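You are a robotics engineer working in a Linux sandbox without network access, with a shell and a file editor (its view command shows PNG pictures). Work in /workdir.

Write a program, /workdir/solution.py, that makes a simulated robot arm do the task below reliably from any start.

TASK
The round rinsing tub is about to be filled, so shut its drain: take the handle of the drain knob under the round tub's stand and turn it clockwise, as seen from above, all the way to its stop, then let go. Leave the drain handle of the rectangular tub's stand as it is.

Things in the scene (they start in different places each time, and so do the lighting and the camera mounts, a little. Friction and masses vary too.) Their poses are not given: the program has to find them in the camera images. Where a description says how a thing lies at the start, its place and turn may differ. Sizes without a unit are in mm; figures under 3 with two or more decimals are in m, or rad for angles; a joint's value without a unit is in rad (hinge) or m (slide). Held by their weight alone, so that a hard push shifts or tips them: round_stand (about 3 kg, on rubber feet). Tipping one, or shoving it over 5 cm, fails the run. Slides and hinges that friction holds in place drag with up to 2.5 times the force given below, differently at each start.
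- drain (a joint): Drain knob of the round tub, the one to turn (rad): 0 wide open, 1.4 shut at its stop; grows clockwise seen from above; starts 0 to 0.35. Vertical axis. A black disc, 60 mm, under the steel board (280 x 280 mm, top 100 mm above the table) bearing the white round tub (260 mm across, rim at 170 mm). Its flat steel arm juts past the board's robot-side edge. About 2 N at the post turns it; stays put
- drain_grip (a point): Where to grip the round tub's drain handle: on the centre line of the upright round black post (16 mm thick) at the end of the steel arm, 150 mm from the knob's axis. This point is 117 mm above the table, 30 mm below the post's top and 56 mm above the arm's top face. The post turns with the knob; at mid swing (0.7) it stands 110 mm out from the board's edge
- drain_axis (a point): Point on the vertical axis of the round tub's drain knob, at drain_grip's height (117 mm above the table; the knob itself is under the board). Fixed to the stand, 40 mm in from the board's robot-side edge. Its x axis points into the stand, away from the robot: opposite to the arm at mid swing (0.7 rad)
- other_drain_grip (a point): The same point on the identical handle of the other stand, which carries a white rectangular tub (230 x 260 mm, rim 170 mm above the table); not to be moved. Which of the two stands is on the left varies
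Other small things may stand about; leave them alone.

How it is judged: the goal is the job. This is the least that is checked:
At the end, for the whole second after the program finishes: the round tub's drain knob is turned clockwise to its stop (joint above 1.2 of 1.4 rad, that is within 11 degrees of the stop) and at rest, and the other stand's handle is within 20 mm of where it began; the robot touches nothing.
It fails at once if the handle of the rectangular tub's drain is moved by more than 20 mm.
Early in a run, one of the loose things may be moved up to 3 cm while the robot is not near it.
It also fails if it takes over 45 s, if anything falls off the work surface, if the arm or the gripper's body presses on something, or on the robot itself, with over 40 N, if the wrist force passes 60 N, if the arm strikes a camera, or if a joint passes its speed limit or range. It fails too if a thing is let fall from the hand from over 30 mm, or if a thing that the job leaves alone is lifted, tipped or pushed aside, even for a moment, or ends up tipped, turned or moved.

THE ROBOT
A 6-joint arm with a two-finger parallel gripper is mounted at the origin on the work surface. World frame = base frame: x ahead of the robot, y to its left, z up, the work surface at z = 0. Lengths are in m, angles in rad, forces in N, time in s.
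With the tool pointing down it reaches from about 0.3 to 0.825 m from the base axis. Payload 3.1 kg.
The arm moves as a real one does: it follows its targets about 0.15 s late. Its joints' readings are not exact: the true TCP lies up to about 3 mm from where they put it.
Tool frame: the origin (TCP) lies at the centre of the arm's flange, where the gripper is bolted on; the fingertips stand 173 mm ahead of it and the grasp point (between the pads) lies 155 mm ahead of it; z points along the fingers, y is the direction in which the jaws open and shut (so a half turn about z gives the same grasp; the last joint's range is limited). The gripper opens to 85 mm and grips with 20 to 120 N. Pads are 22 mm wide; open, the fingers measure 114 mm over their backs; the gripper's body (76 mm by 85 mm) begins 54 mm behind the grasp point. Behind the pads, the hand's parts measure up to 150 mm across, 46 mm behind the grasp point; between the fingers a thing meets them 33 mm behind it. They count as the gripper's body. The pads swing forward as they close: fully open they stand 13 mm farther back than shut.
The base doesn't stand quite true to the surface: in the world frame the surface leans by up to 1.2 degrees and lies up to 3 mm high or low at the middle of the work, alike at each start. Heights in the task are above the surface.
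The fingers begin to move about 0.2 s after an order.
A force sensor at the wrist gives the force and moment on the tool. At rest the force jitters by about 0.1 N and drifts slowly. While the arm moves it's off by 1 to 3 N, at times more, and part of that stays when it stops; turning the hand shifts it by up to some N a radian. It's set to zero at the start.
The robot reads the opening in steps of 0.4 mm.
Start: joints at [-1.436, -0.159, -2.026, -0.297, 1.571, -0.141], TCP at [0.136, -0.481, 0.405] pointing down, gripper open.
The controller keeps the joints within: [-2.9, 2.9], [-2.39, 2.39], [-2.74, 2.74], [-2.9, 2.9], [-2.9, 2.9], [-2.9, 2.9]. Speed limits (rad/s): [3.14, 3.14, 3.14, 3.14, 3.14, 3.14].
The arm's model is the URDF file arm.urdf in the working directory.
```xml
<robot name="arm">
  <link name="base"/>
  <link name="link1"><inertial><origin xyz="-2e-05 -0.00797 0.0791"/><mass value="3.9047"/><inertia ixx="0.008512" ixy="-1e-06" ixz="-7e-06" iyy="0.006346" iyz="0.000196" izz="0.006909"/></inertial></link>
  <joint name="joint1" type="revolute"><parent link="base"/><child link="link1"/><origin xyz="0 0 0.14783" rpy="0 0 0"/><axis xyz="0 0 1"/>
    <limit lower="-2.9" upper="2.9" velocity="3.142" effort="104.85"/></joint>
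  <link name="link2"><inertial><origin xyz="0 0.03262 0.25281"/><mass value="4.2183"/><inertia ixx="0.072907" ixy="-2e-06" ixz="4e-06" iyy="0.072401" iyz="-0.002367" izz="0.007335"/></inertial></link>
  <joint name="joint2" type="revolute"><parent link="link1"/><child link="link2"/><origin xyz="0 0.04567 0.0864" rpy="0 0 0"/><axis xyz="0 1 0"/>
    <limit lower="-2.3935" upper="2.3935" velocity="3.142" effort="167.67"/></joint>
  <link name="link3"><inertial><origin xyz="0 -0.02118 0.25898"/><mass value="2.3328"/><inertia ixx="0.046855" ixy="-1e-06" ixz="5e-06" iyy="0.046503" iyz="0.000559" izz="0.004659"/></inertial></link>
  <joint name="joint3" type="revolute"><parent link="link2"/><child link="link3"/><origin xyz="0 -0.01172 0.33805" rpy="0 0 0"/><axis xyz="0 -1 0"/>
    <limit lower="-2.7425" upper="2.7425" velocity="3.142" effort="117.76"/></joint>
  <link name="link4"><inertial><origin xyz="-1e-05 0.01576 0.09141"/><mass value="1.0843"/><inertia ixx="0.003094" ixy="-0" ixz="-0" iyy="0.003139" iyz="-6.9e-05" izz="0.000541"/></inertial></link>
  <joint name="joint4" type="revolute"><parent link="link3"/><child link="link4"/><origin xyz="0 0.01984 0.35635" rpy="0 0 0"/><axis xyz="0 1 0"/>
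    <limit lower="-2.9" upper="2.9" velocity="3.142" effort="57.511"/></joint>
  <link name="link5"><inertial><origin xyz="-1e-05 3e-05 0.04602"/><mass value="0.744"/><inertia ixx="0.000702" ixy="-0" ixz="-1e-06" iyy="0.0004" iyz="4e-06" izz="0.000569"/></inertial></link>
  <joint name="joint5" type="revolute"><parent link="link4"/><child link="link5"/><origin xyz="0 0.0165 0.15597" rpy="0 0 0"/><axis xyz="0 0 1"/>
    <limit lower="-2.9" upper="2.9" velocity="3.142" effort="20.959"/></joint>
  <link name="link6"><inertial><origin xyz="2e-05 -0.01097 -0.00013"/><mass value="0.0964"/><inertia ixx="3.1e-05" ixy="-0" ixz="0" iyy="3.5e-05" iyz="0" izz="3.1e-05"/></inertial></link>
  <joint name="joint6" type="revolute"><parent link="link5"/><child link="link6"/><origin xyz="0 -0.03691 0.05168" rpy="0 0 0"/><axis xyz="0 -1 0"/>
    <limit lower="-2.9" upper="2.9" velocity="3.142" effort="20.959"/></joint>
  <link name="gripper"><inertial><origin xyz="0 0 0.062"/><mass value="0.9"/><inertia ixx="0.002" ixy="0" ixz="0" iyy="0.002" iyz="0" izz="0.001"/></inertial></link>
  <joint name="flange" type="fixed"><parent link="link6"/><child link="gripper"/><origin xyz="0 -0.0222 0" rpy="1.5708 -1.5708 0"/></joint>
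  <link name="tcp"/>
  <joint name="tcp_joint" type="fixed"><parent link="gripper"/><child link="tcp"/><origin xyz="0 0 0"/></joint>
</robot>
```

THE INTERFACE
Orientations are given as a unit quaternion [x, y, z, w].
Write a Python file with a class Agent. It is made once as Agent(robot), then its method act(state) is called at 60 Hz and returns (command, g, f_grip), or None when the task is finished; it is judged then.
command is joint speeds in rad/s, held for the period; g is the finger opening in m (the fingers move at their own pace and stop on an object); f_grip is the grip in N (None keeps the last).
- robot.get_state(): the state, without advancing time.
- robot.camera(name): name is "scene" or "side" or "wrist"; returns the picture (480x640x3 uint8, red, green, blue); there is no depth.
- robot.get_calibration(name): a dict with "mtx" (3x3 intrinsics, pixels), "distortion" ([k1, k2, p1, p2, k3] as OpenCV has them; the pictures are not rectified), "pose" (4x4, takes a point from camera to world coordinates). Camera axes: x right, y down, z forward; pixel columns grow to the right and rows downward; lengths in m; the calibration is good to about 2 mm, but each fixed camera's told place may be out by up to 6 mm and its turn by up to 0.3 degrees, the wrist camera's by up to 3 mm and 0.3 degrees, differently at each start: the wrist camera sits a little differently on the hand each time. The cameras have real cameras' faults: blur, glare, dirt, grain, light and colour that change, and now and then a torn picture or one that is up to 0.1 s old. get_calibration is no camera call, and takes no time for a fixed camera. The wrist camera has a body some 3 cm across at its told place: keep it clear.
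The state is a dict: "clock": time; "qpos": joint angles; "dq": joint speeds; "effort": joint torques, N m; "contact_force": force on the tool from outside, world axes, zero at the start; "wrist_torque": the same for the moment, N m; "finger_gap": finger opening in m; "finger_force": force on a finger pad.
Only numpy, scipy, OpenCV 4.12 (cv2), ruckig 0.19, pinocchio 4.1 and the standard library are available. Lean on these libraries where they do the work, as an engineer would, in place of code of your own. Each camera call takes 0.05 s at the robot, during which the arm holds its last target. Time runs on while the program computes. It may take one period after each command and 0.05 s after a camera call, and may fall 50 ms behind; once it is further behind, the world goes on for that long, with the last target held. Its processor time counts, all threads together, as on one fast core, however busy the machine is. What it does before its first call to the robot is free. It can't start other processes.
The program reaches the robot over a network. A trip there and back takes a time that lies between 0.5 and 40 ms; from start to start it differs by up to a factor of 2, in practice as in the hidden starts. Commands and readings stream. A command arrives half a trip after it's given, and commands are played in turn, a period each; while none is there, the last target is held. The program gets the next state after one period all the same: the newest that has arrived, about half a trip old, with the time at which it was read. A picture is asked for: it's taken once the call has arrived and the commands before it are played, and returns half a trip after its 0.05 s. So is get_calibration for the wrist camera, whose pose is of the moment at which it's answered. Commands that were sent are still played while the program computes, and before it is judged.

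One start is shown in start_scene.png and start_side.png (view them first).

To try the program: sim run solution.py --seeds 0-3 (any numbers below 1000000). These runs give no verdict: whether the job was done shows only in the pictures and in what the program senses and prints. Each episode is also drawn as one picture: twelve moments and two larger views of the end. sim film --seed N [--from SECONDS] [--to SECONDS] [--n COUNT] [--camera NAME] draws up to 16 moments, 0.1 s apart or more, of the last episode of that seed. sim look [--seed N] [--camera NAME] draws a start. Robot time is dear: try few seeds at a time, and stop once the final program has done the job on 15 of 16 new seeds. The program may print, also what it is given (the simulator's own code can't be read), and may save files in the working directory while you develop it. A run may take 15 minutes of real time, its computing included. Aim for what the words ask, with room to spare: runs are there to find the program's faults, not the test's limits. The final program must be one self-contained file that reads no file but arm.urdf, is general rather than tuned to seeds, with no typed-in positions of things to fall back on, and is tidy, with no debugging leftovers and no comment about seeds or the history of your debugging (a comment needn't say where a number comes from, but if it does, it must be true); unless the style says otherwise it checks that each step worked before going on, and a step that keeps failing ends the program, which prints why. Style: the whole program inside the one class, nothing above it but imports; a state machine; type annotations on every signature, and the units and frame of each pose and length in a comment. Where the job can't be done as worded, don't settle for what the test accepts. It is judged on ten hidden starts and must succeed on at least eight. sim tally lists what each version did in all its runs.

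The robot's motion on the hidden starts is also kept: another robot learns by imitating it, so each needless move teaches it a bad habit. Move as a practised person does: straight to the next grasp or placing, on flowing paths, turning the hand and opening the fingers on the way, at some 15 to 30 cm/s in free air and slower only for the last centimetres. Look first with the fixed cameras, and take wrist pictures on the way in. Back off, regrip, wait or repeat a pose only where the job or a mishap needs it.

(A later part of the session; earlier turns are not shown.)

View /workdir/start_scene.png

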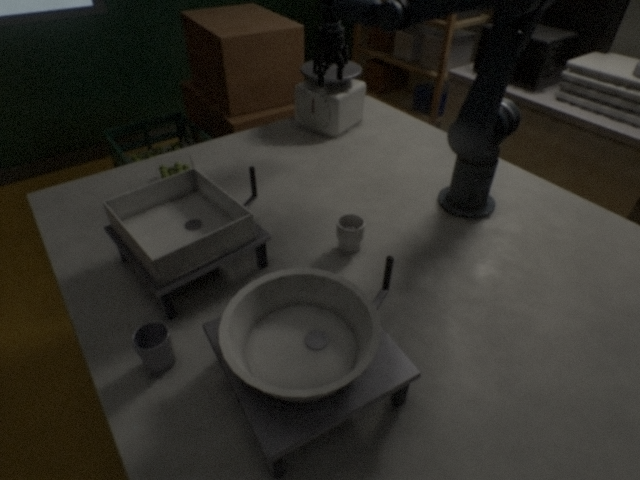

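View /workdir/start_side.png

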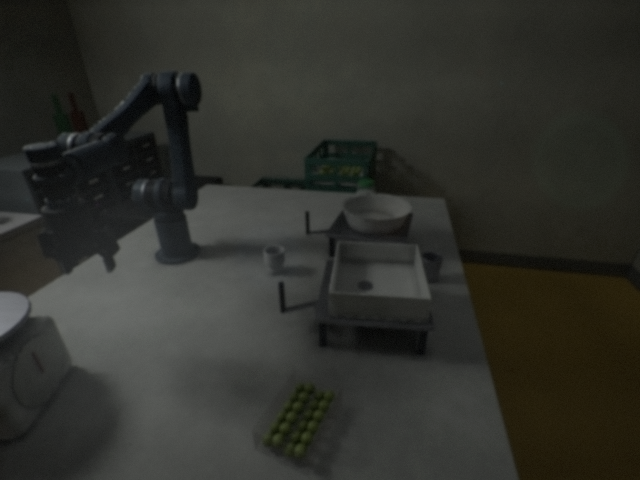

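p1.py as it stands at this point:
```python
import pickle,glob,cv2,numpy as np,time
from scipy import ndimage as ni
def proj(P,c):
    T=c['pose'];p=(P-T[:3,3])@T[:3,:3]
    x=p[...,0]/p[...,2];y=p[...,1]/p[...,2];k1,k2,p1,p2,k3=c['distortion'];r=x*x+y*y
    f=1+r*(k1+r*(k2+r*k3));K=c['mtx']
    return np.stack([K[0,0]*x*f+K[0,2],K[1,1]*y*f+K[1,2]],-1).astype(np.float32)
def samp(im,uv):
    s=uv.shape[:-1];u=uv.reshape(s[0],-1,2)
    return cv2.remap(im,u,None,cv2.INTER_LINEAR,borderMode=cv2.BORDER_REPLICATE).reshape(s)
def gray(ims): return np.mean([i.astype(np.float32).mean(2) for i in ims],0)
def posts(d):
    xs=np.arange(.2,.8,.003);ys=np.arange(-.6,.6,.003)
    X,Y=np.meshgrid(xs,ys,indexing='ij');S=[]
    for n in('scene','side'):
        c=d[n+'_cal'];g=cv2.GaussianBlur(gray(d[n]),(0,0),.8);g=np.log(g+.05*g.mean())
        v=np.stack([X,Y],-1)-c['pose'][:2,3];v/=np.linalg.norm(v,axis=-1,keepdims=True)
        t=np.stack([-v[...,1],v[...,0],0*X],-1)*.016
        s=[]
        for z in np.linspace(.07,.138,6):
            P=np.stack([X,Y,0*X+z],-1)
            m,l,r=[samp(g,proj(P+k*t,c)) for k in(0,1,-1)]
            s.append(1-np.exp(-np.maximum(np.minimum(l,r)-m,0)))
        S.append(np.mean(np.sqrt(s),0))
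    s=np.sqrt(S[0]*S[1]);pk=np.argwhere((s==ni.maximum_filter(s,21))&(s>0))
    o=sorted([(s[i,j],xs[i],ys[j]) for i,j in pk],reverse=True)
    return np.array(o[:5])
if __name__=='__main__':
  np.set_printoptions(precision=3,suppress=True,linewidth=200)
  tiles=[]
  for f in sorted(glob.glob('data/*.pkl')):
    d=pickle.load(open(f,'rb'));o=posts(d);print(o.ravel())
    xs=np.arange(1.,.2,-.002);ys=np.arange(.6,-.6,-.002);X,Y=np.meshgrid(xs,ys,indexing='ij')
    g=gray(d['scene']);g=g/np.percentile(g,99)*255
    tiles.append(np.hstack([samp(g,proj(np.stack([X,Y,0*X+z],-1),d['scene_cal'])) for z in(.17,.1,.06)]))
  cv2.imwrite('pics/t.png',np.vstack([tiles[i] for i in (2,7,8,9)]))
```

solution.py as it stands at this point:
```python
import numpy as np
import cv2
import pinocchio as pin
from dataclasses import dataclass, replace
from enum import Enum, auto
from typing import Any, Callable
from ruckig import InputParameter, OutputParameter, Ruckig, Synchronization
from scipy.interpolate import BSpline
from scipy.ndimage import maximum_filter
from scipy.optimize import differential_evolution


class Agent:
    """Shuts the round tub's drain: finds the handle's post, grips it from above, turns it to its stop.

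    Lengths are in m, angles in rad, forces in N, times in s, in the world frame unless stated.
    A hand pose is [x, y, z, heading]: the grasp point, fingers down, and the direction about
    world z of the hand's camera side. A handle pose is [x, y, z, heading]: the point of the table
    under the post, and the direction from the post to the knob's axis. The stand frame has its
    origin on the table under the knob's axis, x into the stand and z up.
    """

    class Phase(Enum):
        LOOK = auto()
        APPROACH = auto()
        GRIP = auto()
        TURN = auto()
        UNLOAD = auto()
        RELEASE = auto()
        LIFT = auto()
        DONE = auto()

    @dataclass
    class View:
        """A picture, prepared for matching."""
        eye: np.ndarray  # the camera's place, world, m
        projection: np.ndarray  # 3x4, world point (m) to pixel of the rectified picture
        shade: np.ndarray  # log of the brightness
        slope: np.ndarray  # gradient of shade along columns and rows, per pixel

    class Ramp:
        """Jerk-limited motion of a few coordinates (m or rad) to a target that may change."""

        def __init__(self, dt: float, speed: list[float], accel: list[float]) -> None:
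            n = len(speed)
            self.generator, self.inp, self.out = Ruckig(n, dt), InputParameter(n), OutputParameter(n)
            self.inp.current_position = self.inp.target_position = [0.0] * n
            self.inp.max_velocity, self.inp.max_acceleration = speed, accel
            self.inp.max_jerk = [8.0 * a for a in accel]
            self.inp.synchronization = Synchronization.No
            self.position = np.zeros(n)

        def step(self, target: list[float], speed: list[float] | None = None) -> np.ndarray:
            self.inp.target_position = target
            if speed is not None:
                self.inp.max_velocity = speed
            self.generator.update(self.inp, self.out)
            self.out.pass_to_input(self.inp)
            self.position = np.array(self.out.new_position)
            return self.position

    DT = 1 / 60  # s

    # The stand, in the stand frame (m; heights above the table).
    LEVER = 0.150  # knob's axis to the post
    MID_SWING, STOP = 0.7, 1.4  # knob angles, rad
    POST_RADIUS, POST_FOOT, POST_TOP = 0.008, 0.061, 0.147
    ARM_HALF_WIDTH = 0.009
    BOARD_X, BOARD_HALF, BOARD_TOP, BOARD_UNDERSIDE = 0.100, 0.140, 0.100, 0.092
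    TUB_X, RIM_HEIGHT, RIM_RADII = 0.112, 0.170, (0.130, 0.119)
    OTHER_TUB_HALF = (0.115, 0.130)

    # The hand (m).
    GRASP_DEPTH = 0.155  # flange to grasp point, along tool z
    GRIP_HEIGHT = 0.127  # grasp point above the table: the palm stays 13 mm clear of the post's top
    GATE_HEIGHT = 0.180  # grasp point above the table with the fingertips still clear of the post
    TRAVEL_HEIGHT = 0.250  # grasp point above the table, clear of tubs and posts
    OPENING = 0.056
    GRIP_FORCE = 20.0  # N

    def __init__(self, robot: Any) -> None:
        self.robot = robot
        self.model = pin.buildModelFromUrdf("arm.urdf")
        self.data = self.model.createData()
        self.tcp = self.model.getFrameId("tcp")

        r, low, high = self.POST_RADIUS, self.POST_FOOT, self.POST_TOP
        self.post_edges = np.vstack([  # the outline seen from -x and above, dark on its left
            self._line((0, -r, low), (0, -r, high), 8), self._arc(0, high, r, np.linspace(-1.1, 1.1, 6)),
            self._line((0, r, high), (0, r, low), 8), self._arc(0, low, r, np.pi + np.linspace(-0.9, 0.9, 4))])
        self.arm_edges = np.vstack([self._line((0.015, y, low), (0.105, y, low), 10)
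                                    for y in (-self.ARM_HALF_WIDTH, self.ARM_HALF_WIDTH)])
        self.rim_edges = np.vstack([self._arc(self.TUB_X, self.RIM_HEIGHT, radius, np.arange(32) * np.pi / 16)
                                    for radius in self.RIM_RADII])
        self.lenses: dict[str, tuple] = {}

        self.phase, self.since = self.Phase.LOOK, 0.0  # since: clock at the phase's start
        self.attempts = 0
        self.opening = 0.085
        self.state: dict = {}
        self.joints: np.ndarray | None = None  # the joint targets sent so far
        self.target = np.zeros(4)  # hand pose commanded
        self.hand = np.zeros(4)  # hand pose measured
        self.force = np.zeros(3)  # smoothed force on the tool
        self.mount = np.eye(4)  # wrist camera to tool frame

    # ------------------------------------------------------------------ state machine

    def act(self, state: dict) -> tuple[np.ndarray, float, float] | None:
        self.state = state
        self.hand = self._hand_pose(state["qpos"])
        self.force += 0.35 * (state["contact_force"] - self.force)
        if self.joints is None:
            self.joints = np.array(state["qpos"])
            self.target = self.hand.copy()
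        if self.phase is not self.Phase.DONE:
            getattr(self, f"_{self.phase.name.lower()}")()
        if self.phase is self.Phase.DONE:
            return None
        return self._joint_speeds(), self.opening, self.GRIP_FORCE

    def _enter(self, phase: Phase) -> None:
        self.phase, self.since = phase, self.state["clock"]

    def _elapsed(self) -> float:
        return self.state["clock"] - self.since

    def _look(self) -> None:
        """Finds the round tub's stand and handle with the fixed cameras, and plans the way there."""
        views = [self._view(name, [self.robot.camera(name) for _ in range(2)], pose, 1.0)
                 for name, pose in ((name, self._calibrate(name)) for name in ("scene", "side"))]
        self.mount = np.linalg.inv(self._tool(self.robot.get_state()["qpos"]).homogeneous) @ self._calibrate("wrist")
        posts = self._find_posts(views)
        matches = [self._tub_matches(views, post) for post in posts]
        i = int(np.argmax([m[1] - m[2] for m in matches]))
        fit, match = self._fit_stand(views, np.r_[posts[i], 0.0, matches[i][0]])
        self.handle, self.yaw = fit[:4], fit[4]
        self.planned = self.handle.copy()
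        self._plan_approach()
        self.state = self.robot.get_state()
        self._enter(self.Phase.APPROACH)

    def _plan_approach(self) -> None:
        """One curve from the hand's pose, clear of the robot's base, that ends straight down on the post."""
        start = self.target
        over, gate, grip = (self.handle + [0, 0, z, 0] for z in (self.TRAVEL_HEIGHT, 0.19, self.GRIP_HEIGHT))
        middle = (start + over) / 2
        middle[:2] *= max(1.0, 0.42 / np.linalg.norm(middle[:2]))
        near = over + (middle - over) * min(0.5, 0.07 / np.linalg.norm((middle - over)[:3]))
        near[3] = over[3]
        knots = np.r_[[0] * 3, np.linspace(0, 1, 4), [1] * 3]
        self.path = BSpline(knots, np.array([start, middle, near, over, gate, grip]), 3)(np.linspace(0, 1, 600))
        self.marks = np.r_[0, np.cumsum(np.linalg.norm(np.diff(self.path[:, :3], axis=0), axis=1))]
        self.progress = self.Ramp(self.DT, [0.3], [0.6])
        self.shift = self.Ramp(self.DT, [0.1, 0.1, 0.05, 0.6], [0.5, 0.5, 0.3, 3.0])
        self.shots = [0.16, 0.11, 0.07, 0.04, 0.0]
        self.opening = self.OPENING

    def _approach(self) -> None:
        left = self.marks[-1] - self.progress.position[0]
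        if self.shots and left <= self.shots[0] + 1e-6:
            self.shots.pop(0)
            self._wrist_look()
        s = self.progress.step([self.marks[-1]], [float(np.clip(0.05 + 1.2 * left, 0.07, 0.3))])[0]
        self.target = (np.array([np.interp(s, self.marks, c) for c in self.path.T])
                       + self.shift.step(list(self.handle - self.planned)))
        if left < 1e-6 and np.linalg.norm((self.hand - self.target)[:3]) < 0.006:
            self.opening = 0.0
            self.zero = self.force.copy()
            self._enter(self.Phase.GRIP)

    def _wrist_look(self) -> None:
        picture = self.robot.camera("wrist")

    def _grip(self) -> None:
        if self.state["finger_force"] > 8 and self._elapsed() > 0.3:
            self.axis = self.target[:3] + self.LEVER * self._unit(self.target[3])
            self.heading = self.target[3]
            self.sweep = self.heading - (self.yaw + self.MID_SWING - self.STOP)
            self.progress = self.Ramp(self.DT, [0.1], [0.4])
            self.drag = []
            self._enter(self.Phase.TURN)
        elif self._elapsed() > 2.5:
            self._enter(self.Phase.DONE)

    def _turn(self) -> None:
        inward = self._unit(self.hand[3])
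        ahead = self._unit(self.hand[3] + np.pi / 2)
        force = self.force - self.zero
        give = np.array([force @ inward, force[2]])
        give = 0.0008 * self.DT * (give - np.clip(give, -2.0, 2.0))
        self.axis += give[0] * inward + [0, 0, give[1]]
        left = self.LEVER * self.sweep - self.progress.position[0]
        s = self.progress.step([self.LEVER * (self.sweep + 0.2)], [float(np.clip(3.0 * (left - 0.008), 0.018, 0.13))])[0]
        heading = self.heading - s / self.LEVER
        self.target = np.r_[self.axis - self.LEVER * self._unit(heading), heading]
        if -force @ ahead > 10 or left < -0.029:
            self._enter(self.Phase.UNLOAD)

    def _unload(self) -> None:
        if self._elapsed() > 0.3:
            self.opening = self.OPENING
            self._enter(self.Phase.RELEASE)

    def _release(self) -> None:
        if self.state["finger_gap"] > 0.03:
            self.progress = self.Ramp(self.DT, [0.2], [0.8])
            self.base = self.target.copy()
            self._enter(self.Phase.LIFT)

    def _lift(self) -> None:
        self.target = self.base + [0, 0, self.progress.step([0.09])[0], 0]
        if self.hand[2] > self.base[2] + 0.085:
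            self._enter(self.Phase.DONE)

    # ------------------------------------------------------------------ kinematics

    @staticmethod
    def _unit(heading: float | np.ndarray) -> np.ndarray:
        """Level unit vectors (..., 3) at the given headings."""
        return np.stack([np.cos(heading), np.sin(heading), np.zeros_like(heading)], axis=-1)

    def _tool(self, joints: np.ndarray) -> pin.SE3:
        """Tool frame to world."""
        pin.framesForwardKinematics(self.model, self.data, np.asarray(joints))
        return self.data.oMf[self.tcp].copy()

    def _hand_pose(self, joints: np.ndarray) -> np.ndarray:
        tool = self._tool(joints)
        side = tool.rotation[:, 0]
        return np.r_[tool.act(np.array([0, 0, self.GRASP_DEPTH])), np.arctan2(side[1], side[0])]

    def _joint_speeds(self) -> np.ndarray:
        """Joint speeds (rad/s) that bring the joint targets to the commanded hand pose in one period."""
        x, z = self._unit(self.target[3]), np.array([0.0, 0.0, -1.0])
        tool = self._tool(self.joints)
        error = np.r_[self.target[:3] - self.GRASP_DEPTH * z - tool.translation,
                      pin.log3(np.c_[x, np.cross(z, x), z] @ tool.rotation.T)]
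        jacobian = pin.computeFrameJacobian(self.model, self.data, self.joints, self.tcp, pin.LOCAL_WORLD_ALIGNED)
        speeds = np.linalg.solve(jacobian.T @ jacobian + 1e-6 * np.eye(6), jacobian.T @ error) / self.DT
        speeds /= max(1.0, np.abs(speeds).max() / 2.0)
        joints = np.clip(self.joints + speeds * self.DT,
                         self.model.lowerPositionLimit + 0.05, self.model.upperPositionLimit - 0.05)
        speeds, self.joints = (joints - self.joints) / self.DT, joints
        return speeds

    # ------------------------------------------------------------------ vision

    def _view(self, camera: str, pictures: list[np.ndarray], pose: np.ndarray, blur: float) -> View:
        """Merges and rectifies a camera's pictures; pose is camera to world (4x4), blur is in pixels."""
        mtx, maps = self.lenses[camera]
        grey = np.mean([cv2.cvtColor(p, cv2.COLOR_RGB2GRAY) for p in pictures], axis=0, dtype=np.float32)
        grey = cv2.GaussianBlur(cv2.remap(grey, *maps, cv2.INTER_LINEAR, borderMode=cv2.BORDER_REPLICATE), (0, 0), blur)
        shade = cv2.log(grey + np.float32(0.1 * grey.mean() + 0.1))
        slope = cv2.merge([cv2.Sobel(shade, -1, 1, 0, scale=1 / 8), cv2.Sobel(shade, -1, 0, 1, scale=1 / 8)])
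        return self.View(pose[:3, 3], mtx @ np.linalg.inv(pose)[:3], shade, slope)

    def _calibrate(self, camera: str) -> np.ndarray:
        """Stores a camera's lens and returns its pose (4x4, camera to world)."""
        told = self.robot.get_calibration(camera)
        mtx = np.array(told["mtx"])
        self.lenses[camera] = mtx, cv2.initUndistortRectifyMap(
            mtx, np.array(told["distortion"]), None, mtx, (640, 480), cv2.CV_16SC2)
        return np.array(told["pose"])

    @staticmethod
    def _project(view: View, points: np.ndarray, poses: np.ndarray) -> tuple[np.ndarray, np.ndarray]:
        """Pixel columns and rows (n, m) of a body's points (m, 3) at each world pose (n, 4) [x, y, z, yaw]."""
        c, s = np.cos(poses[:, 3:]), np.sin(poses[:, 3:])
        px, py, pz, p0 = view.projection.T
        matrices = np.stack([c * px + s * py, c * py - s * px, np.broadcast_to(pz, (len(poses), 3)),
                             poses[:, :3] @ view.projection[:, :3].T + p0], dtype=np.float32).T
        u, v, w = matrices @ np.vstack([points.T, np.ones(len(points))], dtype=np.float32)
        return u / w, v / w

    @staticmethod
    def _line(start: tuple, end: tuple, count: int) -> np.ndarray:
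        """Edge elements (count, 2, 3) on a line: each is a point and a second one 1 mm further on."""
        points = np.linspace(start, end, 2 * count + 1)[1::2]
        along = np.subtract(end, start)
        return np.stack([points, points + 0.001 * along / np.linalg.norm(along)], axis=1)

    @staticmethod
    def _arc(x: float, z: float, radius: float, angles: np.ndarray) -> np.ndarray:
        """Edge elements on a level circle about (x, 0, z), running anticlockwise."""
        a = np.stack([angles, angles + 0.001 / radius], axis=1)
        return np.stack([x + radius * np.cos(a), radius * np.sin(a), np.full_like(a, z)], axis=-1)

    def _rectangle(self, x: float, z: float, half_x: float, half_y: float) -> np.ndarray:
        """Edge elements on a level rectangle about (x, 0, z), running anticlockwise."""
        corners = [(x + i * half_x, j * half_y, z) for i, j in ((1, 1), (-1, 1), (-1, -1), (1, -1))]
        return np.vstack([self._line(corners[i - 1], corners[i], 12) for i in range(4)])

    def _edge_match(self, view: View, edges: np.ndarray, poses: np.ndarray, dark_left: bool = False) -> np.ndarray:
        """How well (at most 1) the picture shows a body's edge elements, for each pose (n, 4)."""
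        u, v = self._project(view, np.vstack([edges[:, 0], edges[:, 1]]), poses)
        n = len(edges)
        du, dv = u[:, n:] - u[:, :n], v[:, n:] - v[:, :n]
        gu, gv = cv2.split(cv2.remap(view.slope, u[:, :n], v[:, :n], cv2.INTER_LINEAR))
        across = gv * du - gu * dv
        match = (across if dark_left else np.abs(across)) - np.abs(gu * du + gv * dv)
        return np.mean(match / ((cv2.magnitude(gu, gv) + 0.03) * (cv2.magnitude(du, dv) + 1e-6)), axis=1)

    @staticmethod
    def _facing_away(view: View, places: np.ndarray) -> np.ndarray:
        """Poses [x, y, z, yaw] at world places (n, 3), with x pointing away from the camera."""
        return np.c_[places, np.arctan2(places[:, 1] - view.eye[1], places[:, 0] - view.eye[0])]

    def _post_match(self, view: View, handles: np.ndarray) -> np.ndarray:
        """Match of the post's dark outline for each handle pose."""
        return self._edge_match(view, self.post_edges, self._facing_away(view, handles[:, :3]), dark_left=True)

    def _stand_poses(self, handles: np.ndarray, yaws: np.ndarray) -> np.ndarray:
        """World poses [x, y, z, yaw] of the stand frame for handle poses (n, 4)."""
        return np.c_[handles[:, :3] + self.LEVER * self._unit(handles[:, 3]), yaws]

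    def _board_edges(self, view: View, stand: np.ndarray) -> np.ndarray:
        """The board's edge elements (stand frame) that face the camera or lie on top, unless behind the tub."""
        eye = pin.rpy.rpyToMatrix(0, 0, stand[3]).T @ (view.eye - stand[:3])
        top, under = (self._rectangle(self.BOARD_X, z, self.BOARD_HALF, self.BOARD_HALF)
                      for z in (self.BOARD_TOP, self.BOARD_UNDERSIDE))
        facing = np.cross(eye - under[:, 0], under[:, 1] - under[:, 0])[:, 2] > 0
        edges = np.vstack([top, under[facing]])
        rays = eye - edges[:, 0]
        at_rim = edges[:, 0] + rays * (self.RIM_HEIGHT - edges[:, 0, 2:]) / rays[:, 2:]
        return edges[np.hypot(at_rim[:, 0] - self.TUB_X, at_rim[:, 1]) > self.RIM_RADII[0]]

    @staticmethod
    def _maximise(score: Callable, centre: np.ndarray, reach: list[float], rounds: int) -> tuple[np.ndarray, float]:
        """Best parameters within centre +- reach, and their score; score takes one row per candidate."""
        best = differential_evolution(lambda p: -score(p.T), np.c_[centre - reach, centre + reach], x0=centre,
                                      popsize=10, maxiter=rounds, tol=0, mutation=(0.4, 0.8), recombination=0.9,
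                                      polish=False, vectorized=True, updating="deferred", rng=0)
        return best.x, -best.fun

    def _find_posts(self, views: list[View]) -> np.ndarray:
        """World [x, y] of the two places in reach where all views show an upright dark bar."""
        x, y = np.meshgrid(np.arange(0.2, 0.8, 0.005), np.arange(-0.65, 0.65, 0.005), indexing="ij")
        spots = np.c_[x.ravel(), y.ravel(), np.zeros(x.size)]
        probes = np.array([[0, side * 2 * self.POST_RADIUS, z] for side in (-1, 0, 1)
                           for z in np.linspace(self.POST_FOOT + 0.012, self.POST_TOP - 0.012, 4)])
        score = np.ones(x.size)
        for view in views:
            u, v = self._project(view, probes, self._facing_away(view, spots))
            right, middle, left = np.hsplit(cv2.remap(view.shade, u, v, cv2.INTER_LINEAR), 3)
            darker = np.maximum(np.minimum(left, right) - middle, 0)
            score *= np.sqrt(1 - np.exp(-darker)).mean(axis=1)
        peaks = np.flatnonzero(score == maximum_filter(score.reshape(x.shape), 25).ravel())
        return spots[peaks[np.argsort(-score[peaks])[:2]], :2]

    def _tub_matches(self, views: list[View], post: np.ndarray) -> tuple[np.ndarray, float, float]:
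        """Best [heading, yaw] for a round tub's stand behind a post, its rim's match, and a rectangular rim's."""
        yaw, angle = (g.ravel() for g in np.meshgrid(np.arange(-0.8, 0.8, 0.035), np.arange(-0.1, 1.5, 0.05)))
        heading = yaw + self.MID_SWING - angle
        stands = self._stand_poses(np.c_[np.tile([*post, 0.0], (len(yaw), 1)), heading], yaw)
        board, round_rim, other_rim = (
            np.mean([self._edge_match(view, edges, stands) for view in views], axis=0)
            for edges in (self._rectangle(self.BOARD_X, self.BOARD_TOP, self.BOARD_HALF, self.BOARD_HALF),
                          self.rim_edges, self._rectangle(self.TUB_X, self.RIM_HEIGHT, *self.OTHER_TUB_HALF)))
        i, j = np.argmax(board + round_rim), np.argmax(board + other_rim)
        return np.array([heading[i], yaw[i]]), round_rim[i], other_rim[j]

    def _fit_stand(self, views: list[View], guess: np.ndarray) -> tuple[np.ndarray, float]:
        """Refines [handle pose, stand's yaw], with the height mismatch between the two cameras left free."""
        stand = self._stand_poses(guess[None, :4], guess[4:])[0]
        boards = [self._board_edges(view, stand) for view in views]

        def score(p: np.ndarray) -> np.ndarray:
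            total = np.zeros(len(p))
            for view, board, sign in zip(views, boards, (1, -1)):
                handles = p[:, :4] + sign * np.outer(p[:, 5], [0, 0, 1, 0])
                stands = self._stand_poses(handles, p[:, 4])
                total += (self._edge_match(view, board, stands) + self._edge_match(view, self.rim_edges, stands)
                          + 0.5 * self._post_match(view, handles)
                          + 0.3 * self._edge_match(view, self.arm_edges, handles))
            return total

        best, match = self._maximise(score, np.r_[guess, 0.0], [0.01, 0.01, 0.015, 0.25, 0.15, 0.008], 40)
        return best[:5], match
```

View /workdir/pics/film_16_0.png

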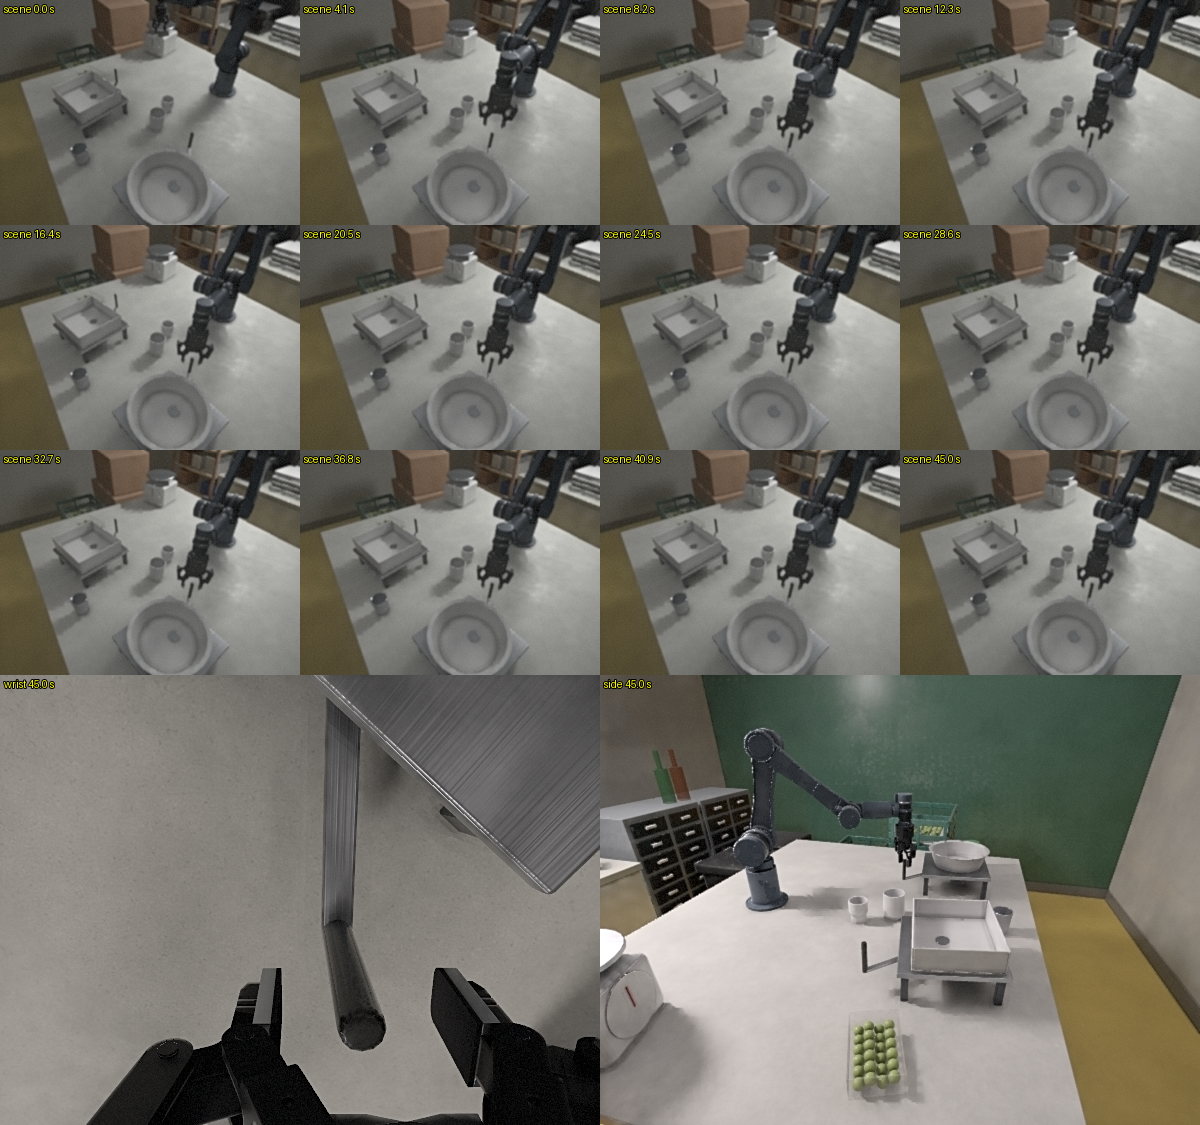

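```bash
cd /workdir; sed -i "s/        if out is None:/        if st['clock']>CUT: out=None\n        if out is None:/; s/^import pickle, time/import pickle, time\nCUT=6/" tail.txt; cat solution.py tail.txt > dev.py; sim run dev.py --seeds 1; cat > pl.py <<'E'
import pickle,glob,numpy as np,sys
np.set_printoptions(precision=4,suppress=True,linewidth=220)
L=pickle.load(open(sorted(glob.glob('logs/*'))[-1],'rb'))
for r in L['rows'][:8]+L['rows'][8::6]: print(round(r['st']['clock'],3),r['target'],r['hand'],r['st']['qpos']-r['q'])
for n,p,a,b in L['pics']: print(n,a['clock'],b['clock'])
print(L['mount'])
E
python pl.py
```

```text
seed 1: ran (7.33 s, 0.08 s of it while the program computed)
  peaks (forces smoothed over 0.04 s; joint_speed as a share of its limit): {'wrist_N': 2.4, 'joint_speed': 0.34}
  printed:
    0.0 APPROACH [ 0.1362 -0.4774  0.2419 -1.2949] [ 0.5452 -0.3343 -0.0075  0.5636] 0.142 [0. 0. 0.] 0.0855
    /workdir/logs/1799216905642581165.pkl
seed 1 drawn, picture: /workdir/pics/film_17_1.png
1 run
0.0 [ 0.1362 -0.4774  0.2419 -1.2949] [ 0.1362 -0.4774  0.2419 -1.2949] [-0.0011  0.0091  0.0194  0.0297  0.0024 -0.0011]
0.375 [ 0.1362 -0.4774  0.2419 -1.2949] [ 0.1361 -0.4773  0.2417 -1.2951] [-0.0012  0.0092  0.019   0.0299  0.0024 -0.001 ]
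0.392 [ 0.1363 -0.4774  0.2419 -1.2948] [ 0.1361 -0.4772  0.2415 -1.2951] [-0.0013  0.0093  0.0189  0.03    0.0024 -0.001 ]
0.408 [ 0.1363 -0.4773  0.2419 -1.2945] [ 0.1361 -0.4772  0.2415 -1.2951] [-0.0014  0.0093  0.019   0.03    0.0024 -0.0008]
0.425 [ 0.1365 -0.4773  0.2419 -1.2939] [ 0.1362 -0.4773  0.2418 -1.295 ] [-0.0017  0.0091  0.0192  0.0298  0.0024 -0.0005]
0.442 [ 0.1367 -0.4772  0.2419 -1.2929] [ 0.1362 -0.4777  0.2421 -1.295 ] [-0.0021  0.009   0.0189  0.0278  0.0024  0.    ]
0.458 [ 0.137  -0.4771  0.2419 -1.2915] [ 0.1362 -0.4781  0.2424 -1.2951] [-0.0028  0.0088  0.018   0.0246  0.0024  0.0008]
0.475 [ 0.1374 -0.4769  0.242  -1.2895] [ 0.1362 -0.4783  0.2427 -1.2952] [-0.0038  0.0082  0.0167  0.0212  0.0024  0.0019]
0.492 [ 0.138  -0.4767  0.242  -1.2868] [ 0.1362 -0.4785  0.2429 -1.2952] [-0.0051  0.0075  0.0153  0.018   0.0024  0.0033]
0.592 [ 0.1449 -0.4743  0.242  -1.2556] [ 0.1361 -0.4796  0.245  -1.295 ] [-0.0194  0.0037  0.0102  0.0035  0.0003  0.02  ]
0.692 [ 0.1574 -0.47    0.242  -1.1983] [ 0.137  -0.4797  0.2468 -1.2824] [-0.0423  0.001   0.0087 -0.0027 -0.0036  0.0418]
0.792 [ 0.1755 -0.4636  0.242  -1.1143] [ 0.1461 -0.4769  0.2481 -1.2404] [-0.0608 -0.0024  0.007  -0.005  -0.007   0.0653]
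0.892 [ 0.1993 -0.4553  0.242  -1.0029] [ 0.1608 -0.4721  0.2487 -1.1746] [-0.0806 -0.008   0.0031 -0.0051 -0.0075  0.0911]
0.992 [ 0.2271 -0.4456  0.2421 -0.871 ] [ 0.1806 -0.4649  0.2487 -1.0836] [-0.0979 -0.0178 -0.0054 -0.0038 -0.0075  0.1147]
1.092 [ 0.2554 -0.4357  0.2421 -0.7335] [ 0.205  -0.4551  0.2483 -0.9684] [-0.1055 -0.0317 -0.0185 -0.003  -0.0075  0.1294]
1.192 [ 0.2837 -0.4258  0.2421 -0.593 ] [ 0.2318 -0.4447  0.2469 -0.8388] [-0.1068 -0.042  -0.0304 -0.0015 -0.0075  0.139 ]
1.292 [ 0.312  -0.4159  0.2422 -0.449 ] [ 0.2599 -0.4352  0.2474 -0.7022] [-0.1056 -0.0514 -0.0389 -0.0014 -0.0074  0.1476]
1.392 [ 0.3403 -0.406   0.2422 -0.3011] [ 0.2882 -0.4254  0.2475 -0.5613] [-0.1033 -0.0599 -0.0476 -0.0017 -0.0074  0.1568]
1.492 [ 0.3687 -0.396   0.2423 -0.1488] [ 0.3165 -0.4157  0.2476 -0.4163] [-0.1004 -0.0675 -0.0563 -0.0026 -0.0074  0.1671]
1.592 [ 0.397  -0.3861  0.2423  0.0078] [ 0.3449 -0.4059  0.2477 -0.2673] [-0.097  -0.0744 -0.065  -0.0043 -0.0074  0.1781]
1.692 [ 0.4253 -0.3762  0.2423  0.1671] [ 0.3732 -0.3961  0.2479 -0.1141] [-0.0933 -0.0806 -0.0738 -0.0068 -0.0074  0.1878]
1.792 [ 0.4536 -0.3663  0.2424  0.3216] [ 0.4016 -0.3864  0.2481  0.0427] [-0.0894 -0.0862 -0.0827 -0.0103 -0.0074  0.1894]
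1.892 [ 0.4807 -0.3568  0.2423  0.447 ] [ 0.4303 -0.3769  0.2487  0.1989] [-0.0835 -0.0894 -0.0891 -0.0156 -0.0074  0.1645]
2.058 [ 0.5033 -0.349   0.2411  0.5233] [ 0.4758 -0.3612  0.2497  0.4146] [-0.0435 -0.0588 -0.0553 -0.0168 -0.0072  0.0652]
2.158 [ 0.5225 -0.3422  0.2367  0.5589] [ 0.4958 -0.3497  0.2491  0.488 ] [-0.0381 -0.0707 -0.0595 -0.0087  0.0013  0.0329]
2.258 [ 0.5365 -0.3373  0.2237  0.5636] [ 0.5107 -0.3468  0.2472  0.5301] [-0.0371 -0.077  -0.0367  0.0205 -0.003  -0.0037]
2.425 [ 0.5416 -0.3356  0.2086  0.5636] [ 0.5321 -0.3381  0.2344  0.5652] [-0.0114 -0.0505  0.0054  0.0428 -0.003  -0.0131]
2.525 [ 0.5435 -0.3349  0.1948  0.5636] [ 0.5419 -0.3348  0.2267  0.5722] [-0.0013 -0.0465  0.0247  0.0523 -0.0007 -0.0098]
2.7 [ 0.5444 -0.3346  0.1809  0.5636] [ 0.5478 -0.3377  0.2077  0.5675] [-0.0005 -0.0288  0.0291  0.0337 -0.0007 -0.0043]
2.8 [ 0.5448 -0.3344  0.1697  0.5636] [ 0.5487 -0.3377  0.1992  0.5663] [-0.0001 -0.0327  0.0323  0.0401 -0.0007 -0.0028]
2.9 [ 0.545  -0.3344  0.1593  0.5636] [ 0.5488 -0.3376  0.1879  0.5652] [-0.0001 -0.0332  0.0308  0.0413 -0.0007 -0.0017]
3.067 [ 0.5451 -0.3343  0.1501  0.5636] [ 0.5484 -0.3372  0.171   0.5642] [-0.0002 -0.0244  0.0212  0.0271 -0.0007 -0.0007]
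3.167 [ 0.5452 -0.3343  0.1419  0.5636] [ 0.5489 -0.3378  0.1651  0.5638] [-0.0003 -0.0276  0.0226  0.0289 -0.0016 -0.0005]
3.267 [ 0.5452 -0.3343  0.1347  0.5636] [ 0.5486 -0.3377  0.1566  0.5637] [-0.0003 -0.0269  0.0206  0.0276 -0.0018 -0.0003]
3.367 [ 0.5452 -0.3343  0.1277  0.5636] [ 0.5486 -0.3377  0.1486  0.5635] [-0.0003 -0.0262  0.019   0.0257 -0.002  -0.0002]
3.467 [ 0.5452 -0.3343  0.1216  0.5636] [ 0.5487 -0.3378  0.1414  0.5635] [-0.0003 -0.0248  0.0173  0.0226 -0.0022 -0.0001]
3.567 [ 0.5452 -0.3343  0.1195  0.5636] [ 0.5486 -0.3378  0.1345  0.5634] [-0.0003 -0.0169  0.0126  0.0105 -0.0023 -0.0001]
3.733 [ 0.5452 -0.3343  0.1195  0.5636] [ 0.5486 -0.3378  0.1286  0.5634] [-0.0003 -0.0069  0.0074 -0.0045 -0.0024 -0.    ]
3.833 [ 0.5452 -0.3343  0.1195  0.5636] [ 0.5487 -0.3379  0.1282  0.5634] [-0.0003 -0.0059  0.007  -0.0068 -0.0024 -0.    ]
3.933 [ 0.5452 -0.3343  0.1195  0.5636] [ 0.5488 -0.338   0.1281  0.5633] [-0.0003 -0.0056  0.0068 -0.0074 -0.0024 -0.    ]
4.033 [ 0.5452 -0.3343  0.1195  0.5636] [ 0.5487 -0.3379  0.128   0.5633] [-0.0003 -0.0055  0.0067 -0.0076 -0.0024 -0.    ]
4.133 [ 0.5452 -0.3343  0.1195  0.5636] [ 0.5488 -0.3378  0.1279  0.5635] [-0.0001 -0.0055  0.0067 -0.0076 -0.0024 -0.    ]
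4.233 [ 0.5452 -0.3343  0.1195  0.5636] [ 0.5489 -0.3376  0.1279  0.564 ] [ 0.0003 -0.0054  0.0066 -0.0076 -0.0024 -0.    ]
4.333 [ 0.5452 -0.3343  0.1195  0.5636] [ 0.5489 -0.3375  0.1278  0.5641] [ 0.0004 -0.0054  0.0066 -0.0076 -0.0024 -0.    ]
4.433 [ 0.5452 -0.3343  0.1195  0.5636] [ 0.5489 -0.3375  0.1278  0.5641] [ 0.0005 -0.0053  0.0066 -0.0076 -0.0024 -0.    ]
4.533 [ 0.5452 -0.3343  0.1195  0.5636] [ 0.5489 -0.3375  0.1278  0.5641] [ 0.0005 -0.0053  0.0066 -0.0076 -0.0024 -0.    ]
4.633 [ 0.5452 -0.3343  0.1195  0.5636] [ 0.5489 -0.3375  0.1278  0.5641] [ 0.0005 -0.0053  0.0066 -0.0076 -0.0024 -0.    ]
4.733 [ 0.5452 -0.3343  0.1195  0.5636] [ 0.5489 -0.3375  0.1278  0.5641] [ 0.0005 -0.0053  0.0066 -0.0076 -0.0024 -0.    ]
4.833 [ 0.5452 -0.3343  0.1195  0.5636] [ 0.5489 -0.3375  0.1278  0.5641] [ 0.0005 -0.0053  0.0066 -0.0076 -0.0024 -0.    ]
4.933 [ 0.5452 -0.3343  0.1195  0.5636] [ 0.5489 -0.3375  0.1278  0.5641] [ 0.0005 -0.0053  0.0066 -0.0076 -0.0024 -0.    ]
5.033 [ 0.5452 -0.3343  0.1195  0.5636] [ 0.5489 -0.3375  0.1278  0.5641] [ 0.0005 -0.0053  0.0066 -0.0076 -0.0024 -0.    ]
5.133 [ 0.5452 -0.3343  0.1195  0.5636] [ 0.5489 -0.3375  0.1278  0.5641] [ 0.0005 -0.0053  0.0066 -0.0076 -0.0024 -0.    ]
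5.233 [ 0.5452 -0.3343  0.1195  0.5636] [ 0.5489 -0.3375  0.1278  0.5641] [ 0.0005 -0.0053  0.0066 -0.0076 -0.0024 -0.    ]
5.333 [ 0.5452 -0.3343  0.1195  0.5636] [ 0.5489 -0.3375  0.1278  0.5641] [ 0.0005 -0.0053  0.0066 -0.0076 -0.0024 -0.    ]
5.433 [ 0.5452 -0.3343  0.1195  0.5636] [ 0.5489 -0.3375  0.1278  0.5641] [ 0.0005 -0.0053  0.0066 -0.0076 -0.0024 -0.    ]
5.533 [ 0.5452 -0.3343  0.1195  0.5636] [ 0.5489 -0.3375  0.1278  0.5641] [ 0.0005 -0.0053  0.0066 -0.0076 -0.0024 -0.    ]
5.633 [ 0.5452 -0.3343  0.1195  0.5636] [ 0.5489 -0.3375  0.1278  0.5641] [ 0.0005 -0.0053  0.0066 -0.0076 -0.0024 -0.    ]
5.733 [ 0.5452 -0.3343  0.1195  0.5636] [ 0.5489 -0.3375  0.1278  0.5641] [ 0.0005 -0.0053  0.0066 -0.0076 -0.0024 -0.    ]
5.833 [ 0.5452 -0.3343  0.1195  0.5636] [ 0.5489 -0.3375  0.1278  0.5641] [ 0.0005 -0.0053  0.0066 -0.0076 -0.0024 -0.    ]
5.933 [ 0.5452 -0.3343  0.1195  0.5636] [ 0.5489 -0.3375  0.1278  0.5641] [ 0.0005 -0.0053  0.0066 -0.0076 -0.0024 -0.    ]
scene 0.0 0.0583
scene 0.0583 0.125
side 0.125 0.1917
side 0.1917 0.2583
wrist 1.9583 2.025
wrist 2.2583 2.325
wrist 2.5917 2.6667
wrist 2.9167 2.9833
wrist 3.6167 3.6833
[[ 0.0002 -0.9538 -0.3005  0.0772]
 [ 1.     -0.0004  0.0019 -0.0196]
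 [-0.0019 -0.3005  0.9538  0.0314]
 [ 0.      0.      0.      1.    ]]
```

```bash
cd /workdir; python - <<'E'
s=open('solution.py').read()
s=s.replace('''        if self.joints is None:
            self.joints = np.array(state["qpos"])
            self.target = self.hand.copy()
''','')
s=s.replace("self.joints: np.ndarray | None = None  # the joint targets sent so far","self.joints = np.array(self.START_JOINTS)  # the controller's joint targets: the sum of all commands")
s=s.replace("self.target = np.zeros(4)  #","self.target = self._hand_pose(self.joints)  #")
s=s.replace("    DT = 1 / 60  # s\n","    DT = 1 / 60  # s\n    START_JOINTS = (-1.436, -0.159, -2.026, -0.297, 1.571, -0.141)  # rad\n")
open('solution.py','w').write(s)
E
sed -i 's/^CUT=6/CUT=16/' tail.txt; cat solution.py tail.txt > dev.py; sim run dev.py --seeds 0-3
cat > wm.py <<'E'
import pickle,glob,numpy as np,cv2,sys
rows=[]
for f in sorted(glob.glob('logs/*'))[-4:]:
    L=pickle.load(open(f,'rb'));rows.append(np.hstack([cv2.resize(p,(400,300),interpolation=cv2.INTER_AREA) for n,p,a,b in L['pics'] if n=='wrist']))
cv2.imwrite('pics/t.png',np.vstack(rows)[...,::-1])
E
python wm.py; python -c "import matplotlib"
```

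View /workdir/pics/t.png

```text
seed 0: ran (12.94 s, 0.09 s of it while the program computed)
  peaks (forces smoothed over 0.04 s; joint_speed as a share of its limit): {'wrist_N': 17.03, 'joint_speed': 0.39}
  printed:
    0.0 APPROACH [ 0.1362 -0.4774  0.2419 -1.2949] [ 0.5038  0.2404 -0.001   0.8121] 0.098 [0. 0. 0.] 0.0855
    4.92 GRIP [0.5033 0.2407 0.1295 0.8128] [ 0.5038  0.2404 -0.001   0.8121] 0.098 [-6.9 -8.3 -0.7] 0.0562
    5.49 TURN [0.5041 0.2395 0.1259 0.8129] [ 0.5038  0.2404 -0.001   0.8121] 0.098 [-5.5 -9.2 -0.6] 0.0154
    10.06 UNLOAD [ 0.4956  0.4574  0.125  -0.7739] [ 0.5038  0.2404 -0.001   0.8121] 0.098 [-9.9 -4.3  0.4] 0.0154
    10.36 RELEASE [ 0.4974  0.4599  0.125  -0.7939] [ 0.5038  0.2404 -0.001   0.8121] 0.098 [-9.8 -4.8  0.7] 0.0154
    10.69 LIFT [ 0.4991  0.4597  0.1261 -0.7976] [ 0.5038  0.2404 -0.001   0.8121] 0.098 [-3.2 -0.6 -0. ] 0.0312
    11.62 DONE [ 0.4998  0.4564  0.2085 -0.8022] [ 0.5038  0.2404 -0.001   0.8121] 0.098 [-3.4 -0.4 -0.2] 0.0562
    /workdir/logs/1799216994714031676.pkl
seed 1: ran (11.27 s, 0.08 s of it while the program computed)
  peaks (forces smoothed over 0.04 s; joint_speed as a share of its limit): {'wrist_N': 18.38, 'joint_speed': 0.35}
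  printed:
    0.0 APPROACH [ 0.1362 -0.4774  0.2419 -1.2949] [ 0.5452 -0.3343 -0.0075  0.5636] 0.142 [0. 0. 0.] 0.0855
    3.62 GRIP [ 0.5449 -0.3342  0.1232  0.5634] [ 0.5452 -0.3343 -0.0075  0.5636] 0.142 [-0.3  6.6 -1.3] 0.0562
    4.18 TURN [ 0.545  -0.3342  0.1192  0.5639] [ 0.5452 -0.3343 -0.0075  0.5636] 0.142 [-2.   8.2  1.4] 0.0154
    8.38 UNLOAD [ 0.5565 -0.1526  0.118  -0.7296] [ 0.5452 -0.3343 -0.0075  0.5636] 0.142 [-5.5  0.2 -3.9] 0.0154
    8.7 RELEASE [ 0.5588 -0.1504  0.118  -0.75  ] [ 0.5452 -0.3343 -0.0075  0.5636] 0.142 [-5.2  0.2 -4.4] 0.0154
    9.03 LIFT [ 0.5617 -0.1497  0.1209 -0.7504] [ 0.5452 -0.3343 -0.0075  0.5636] 0.142 [ 1.   1.6 -0.2] 0.0312
    9.95 DONE [ 0.5605 -0.1494  0.2008 -0.7514] [ 0.5452 -0.3343 -0.0075  0.5636] 0.142 [ 1.3  1.9 -0.1] 0.0562
    /workdir/logs/1799216988214924313.pkl
seed 2: ran (12.57 s, 0.09 s of it while the program computed)
  peaks (forces smoothed over 0.04 s; joint_speed as a share of its limit): {'wrist_N': 10.52, 'joint_speed': 0.34}
  printed:
    0.0 APPROACH [ 0.1362 -0.4774  0.2419 -1.2949] [ 0.5083  0.1772 -0.005   0.39  ] -0.216 [0. 0. 0.] 0.0855
    4.71 GRIP [0.5076 0.1785 0.1255 0.3926] [ 0.5083  0.1772 -0.005   0.39  ] -0.216 [-0.9  1.8 -0.2] 0.0562
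    5.28 TURN [0.5088 0.1751 0.1219 0.3889] [ 0.5083  0.1772 -0.005   0.39  ] -0.216 [-0.8  0.5  1. ] 0.0154
    9.71 UNLOAD [ 0.5772  0.3662  0.1215 -1.0845] [ 0.5083  0.1772 -0.005   0.39  ] -0.216 [-6.5 -4.3  1.2] 0.0154
    10.01 RELEASE [ 0.5795  0.3683  0.1215 -1.1033] [ 0.5083  0.1772 -0.005   0.39  ] -0.216 [-6.9 -4.   1.2] 0.0154
    10.34 LIFT [ 0.5806  0.3686  0.1226 -1.1071] [ 0.5083  0.1772 -0.005   0.39  ] -0.216 [-0.3 -0.2 -0.5] 0.0312
    11.26 DONE [ 0.5848  0.3641  0.2096 -1.1153] [ 0.5083  0.1772 -0.005   0.39  ] -0.216 [0.  0.1 0.1] 0.0562
    /workdir/logs/1799216993897335354.pkl
seed 3: ran (11.6 s, 0.11 s of it while the program computed)
  peaks (forces smoothed over 0.04 s; joint_speed as a share of its limit): {'wrist_N': 11.41, 'joint_speed': 0.46}
  printed:
    0.0 APPROACH [ 0.1362 -0.4774  0.2419 -1.2949] [ 0.5188 -0.3694 -0.0029  0.8063] 0.128 [0. 0. 0.] 0.0855
    3.58 GRIP [ 0.5185 -0.3693  0.1282  0.8062] [ 0.5188 -0.3694 -0.0029  0.8063] 0.128 [-2.6 -0.3 -0.7] 0.0562
    4.17 TURN [ 0.5184 -0.3694  0.1238  0.8062] [ 0.5188 -0.3694 -0.0029  0.8063] 0.128 [-4.7  1.9  1.5] 0.0154
    8.69 UNLOAD [ 0.5119 -0.1579  0.122  -0.7465] [ 0.5188 -0.3694 -0.0029  0.8063] 0.128 [-6.  -1.9 -3.6] 0.0154
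    9.01 RELEASE [ 0.5141 -0.1555  0.122  -0.7673] [ 0.5188 -0.3694 -0.0029  0.8063] 0.128 [-6.5 -1.7 -3.4] 0.0154
    9.36 LIFT [ 0.5159 -0.1545  0.1235 -0.7675] [ 0.5188 -0.3694 -0.0029  0.8063] 0.128 [-1.2  0.1 -0.5] 0.0323
    10.28 DONE [ 0.5143 -0.1539  0.2051 -0.7678] [ 0.5188 -0.3694 -0.0029  0.8063] 0.128 [-0.5 -0.1 -0.1] 0.0562
    /workdir/logs/1799216992181627877.pkl
seed 0 drawn, picture: /workdir/pics/film_21_0.png
seed 1 drawn, picture: /workdir/pics/film_21_1.png
seed 2 drawn, picture: /workdir/pics/film_21_2.png
seed 3 drawn, picture: /workdir/pics/film_21_3.png
4 run
Traceback (most recent call last):
  File "<string>", line 1, in <module>
    import matplotlib
ModuleNotFoundError: No module named 'matplotlib'
```

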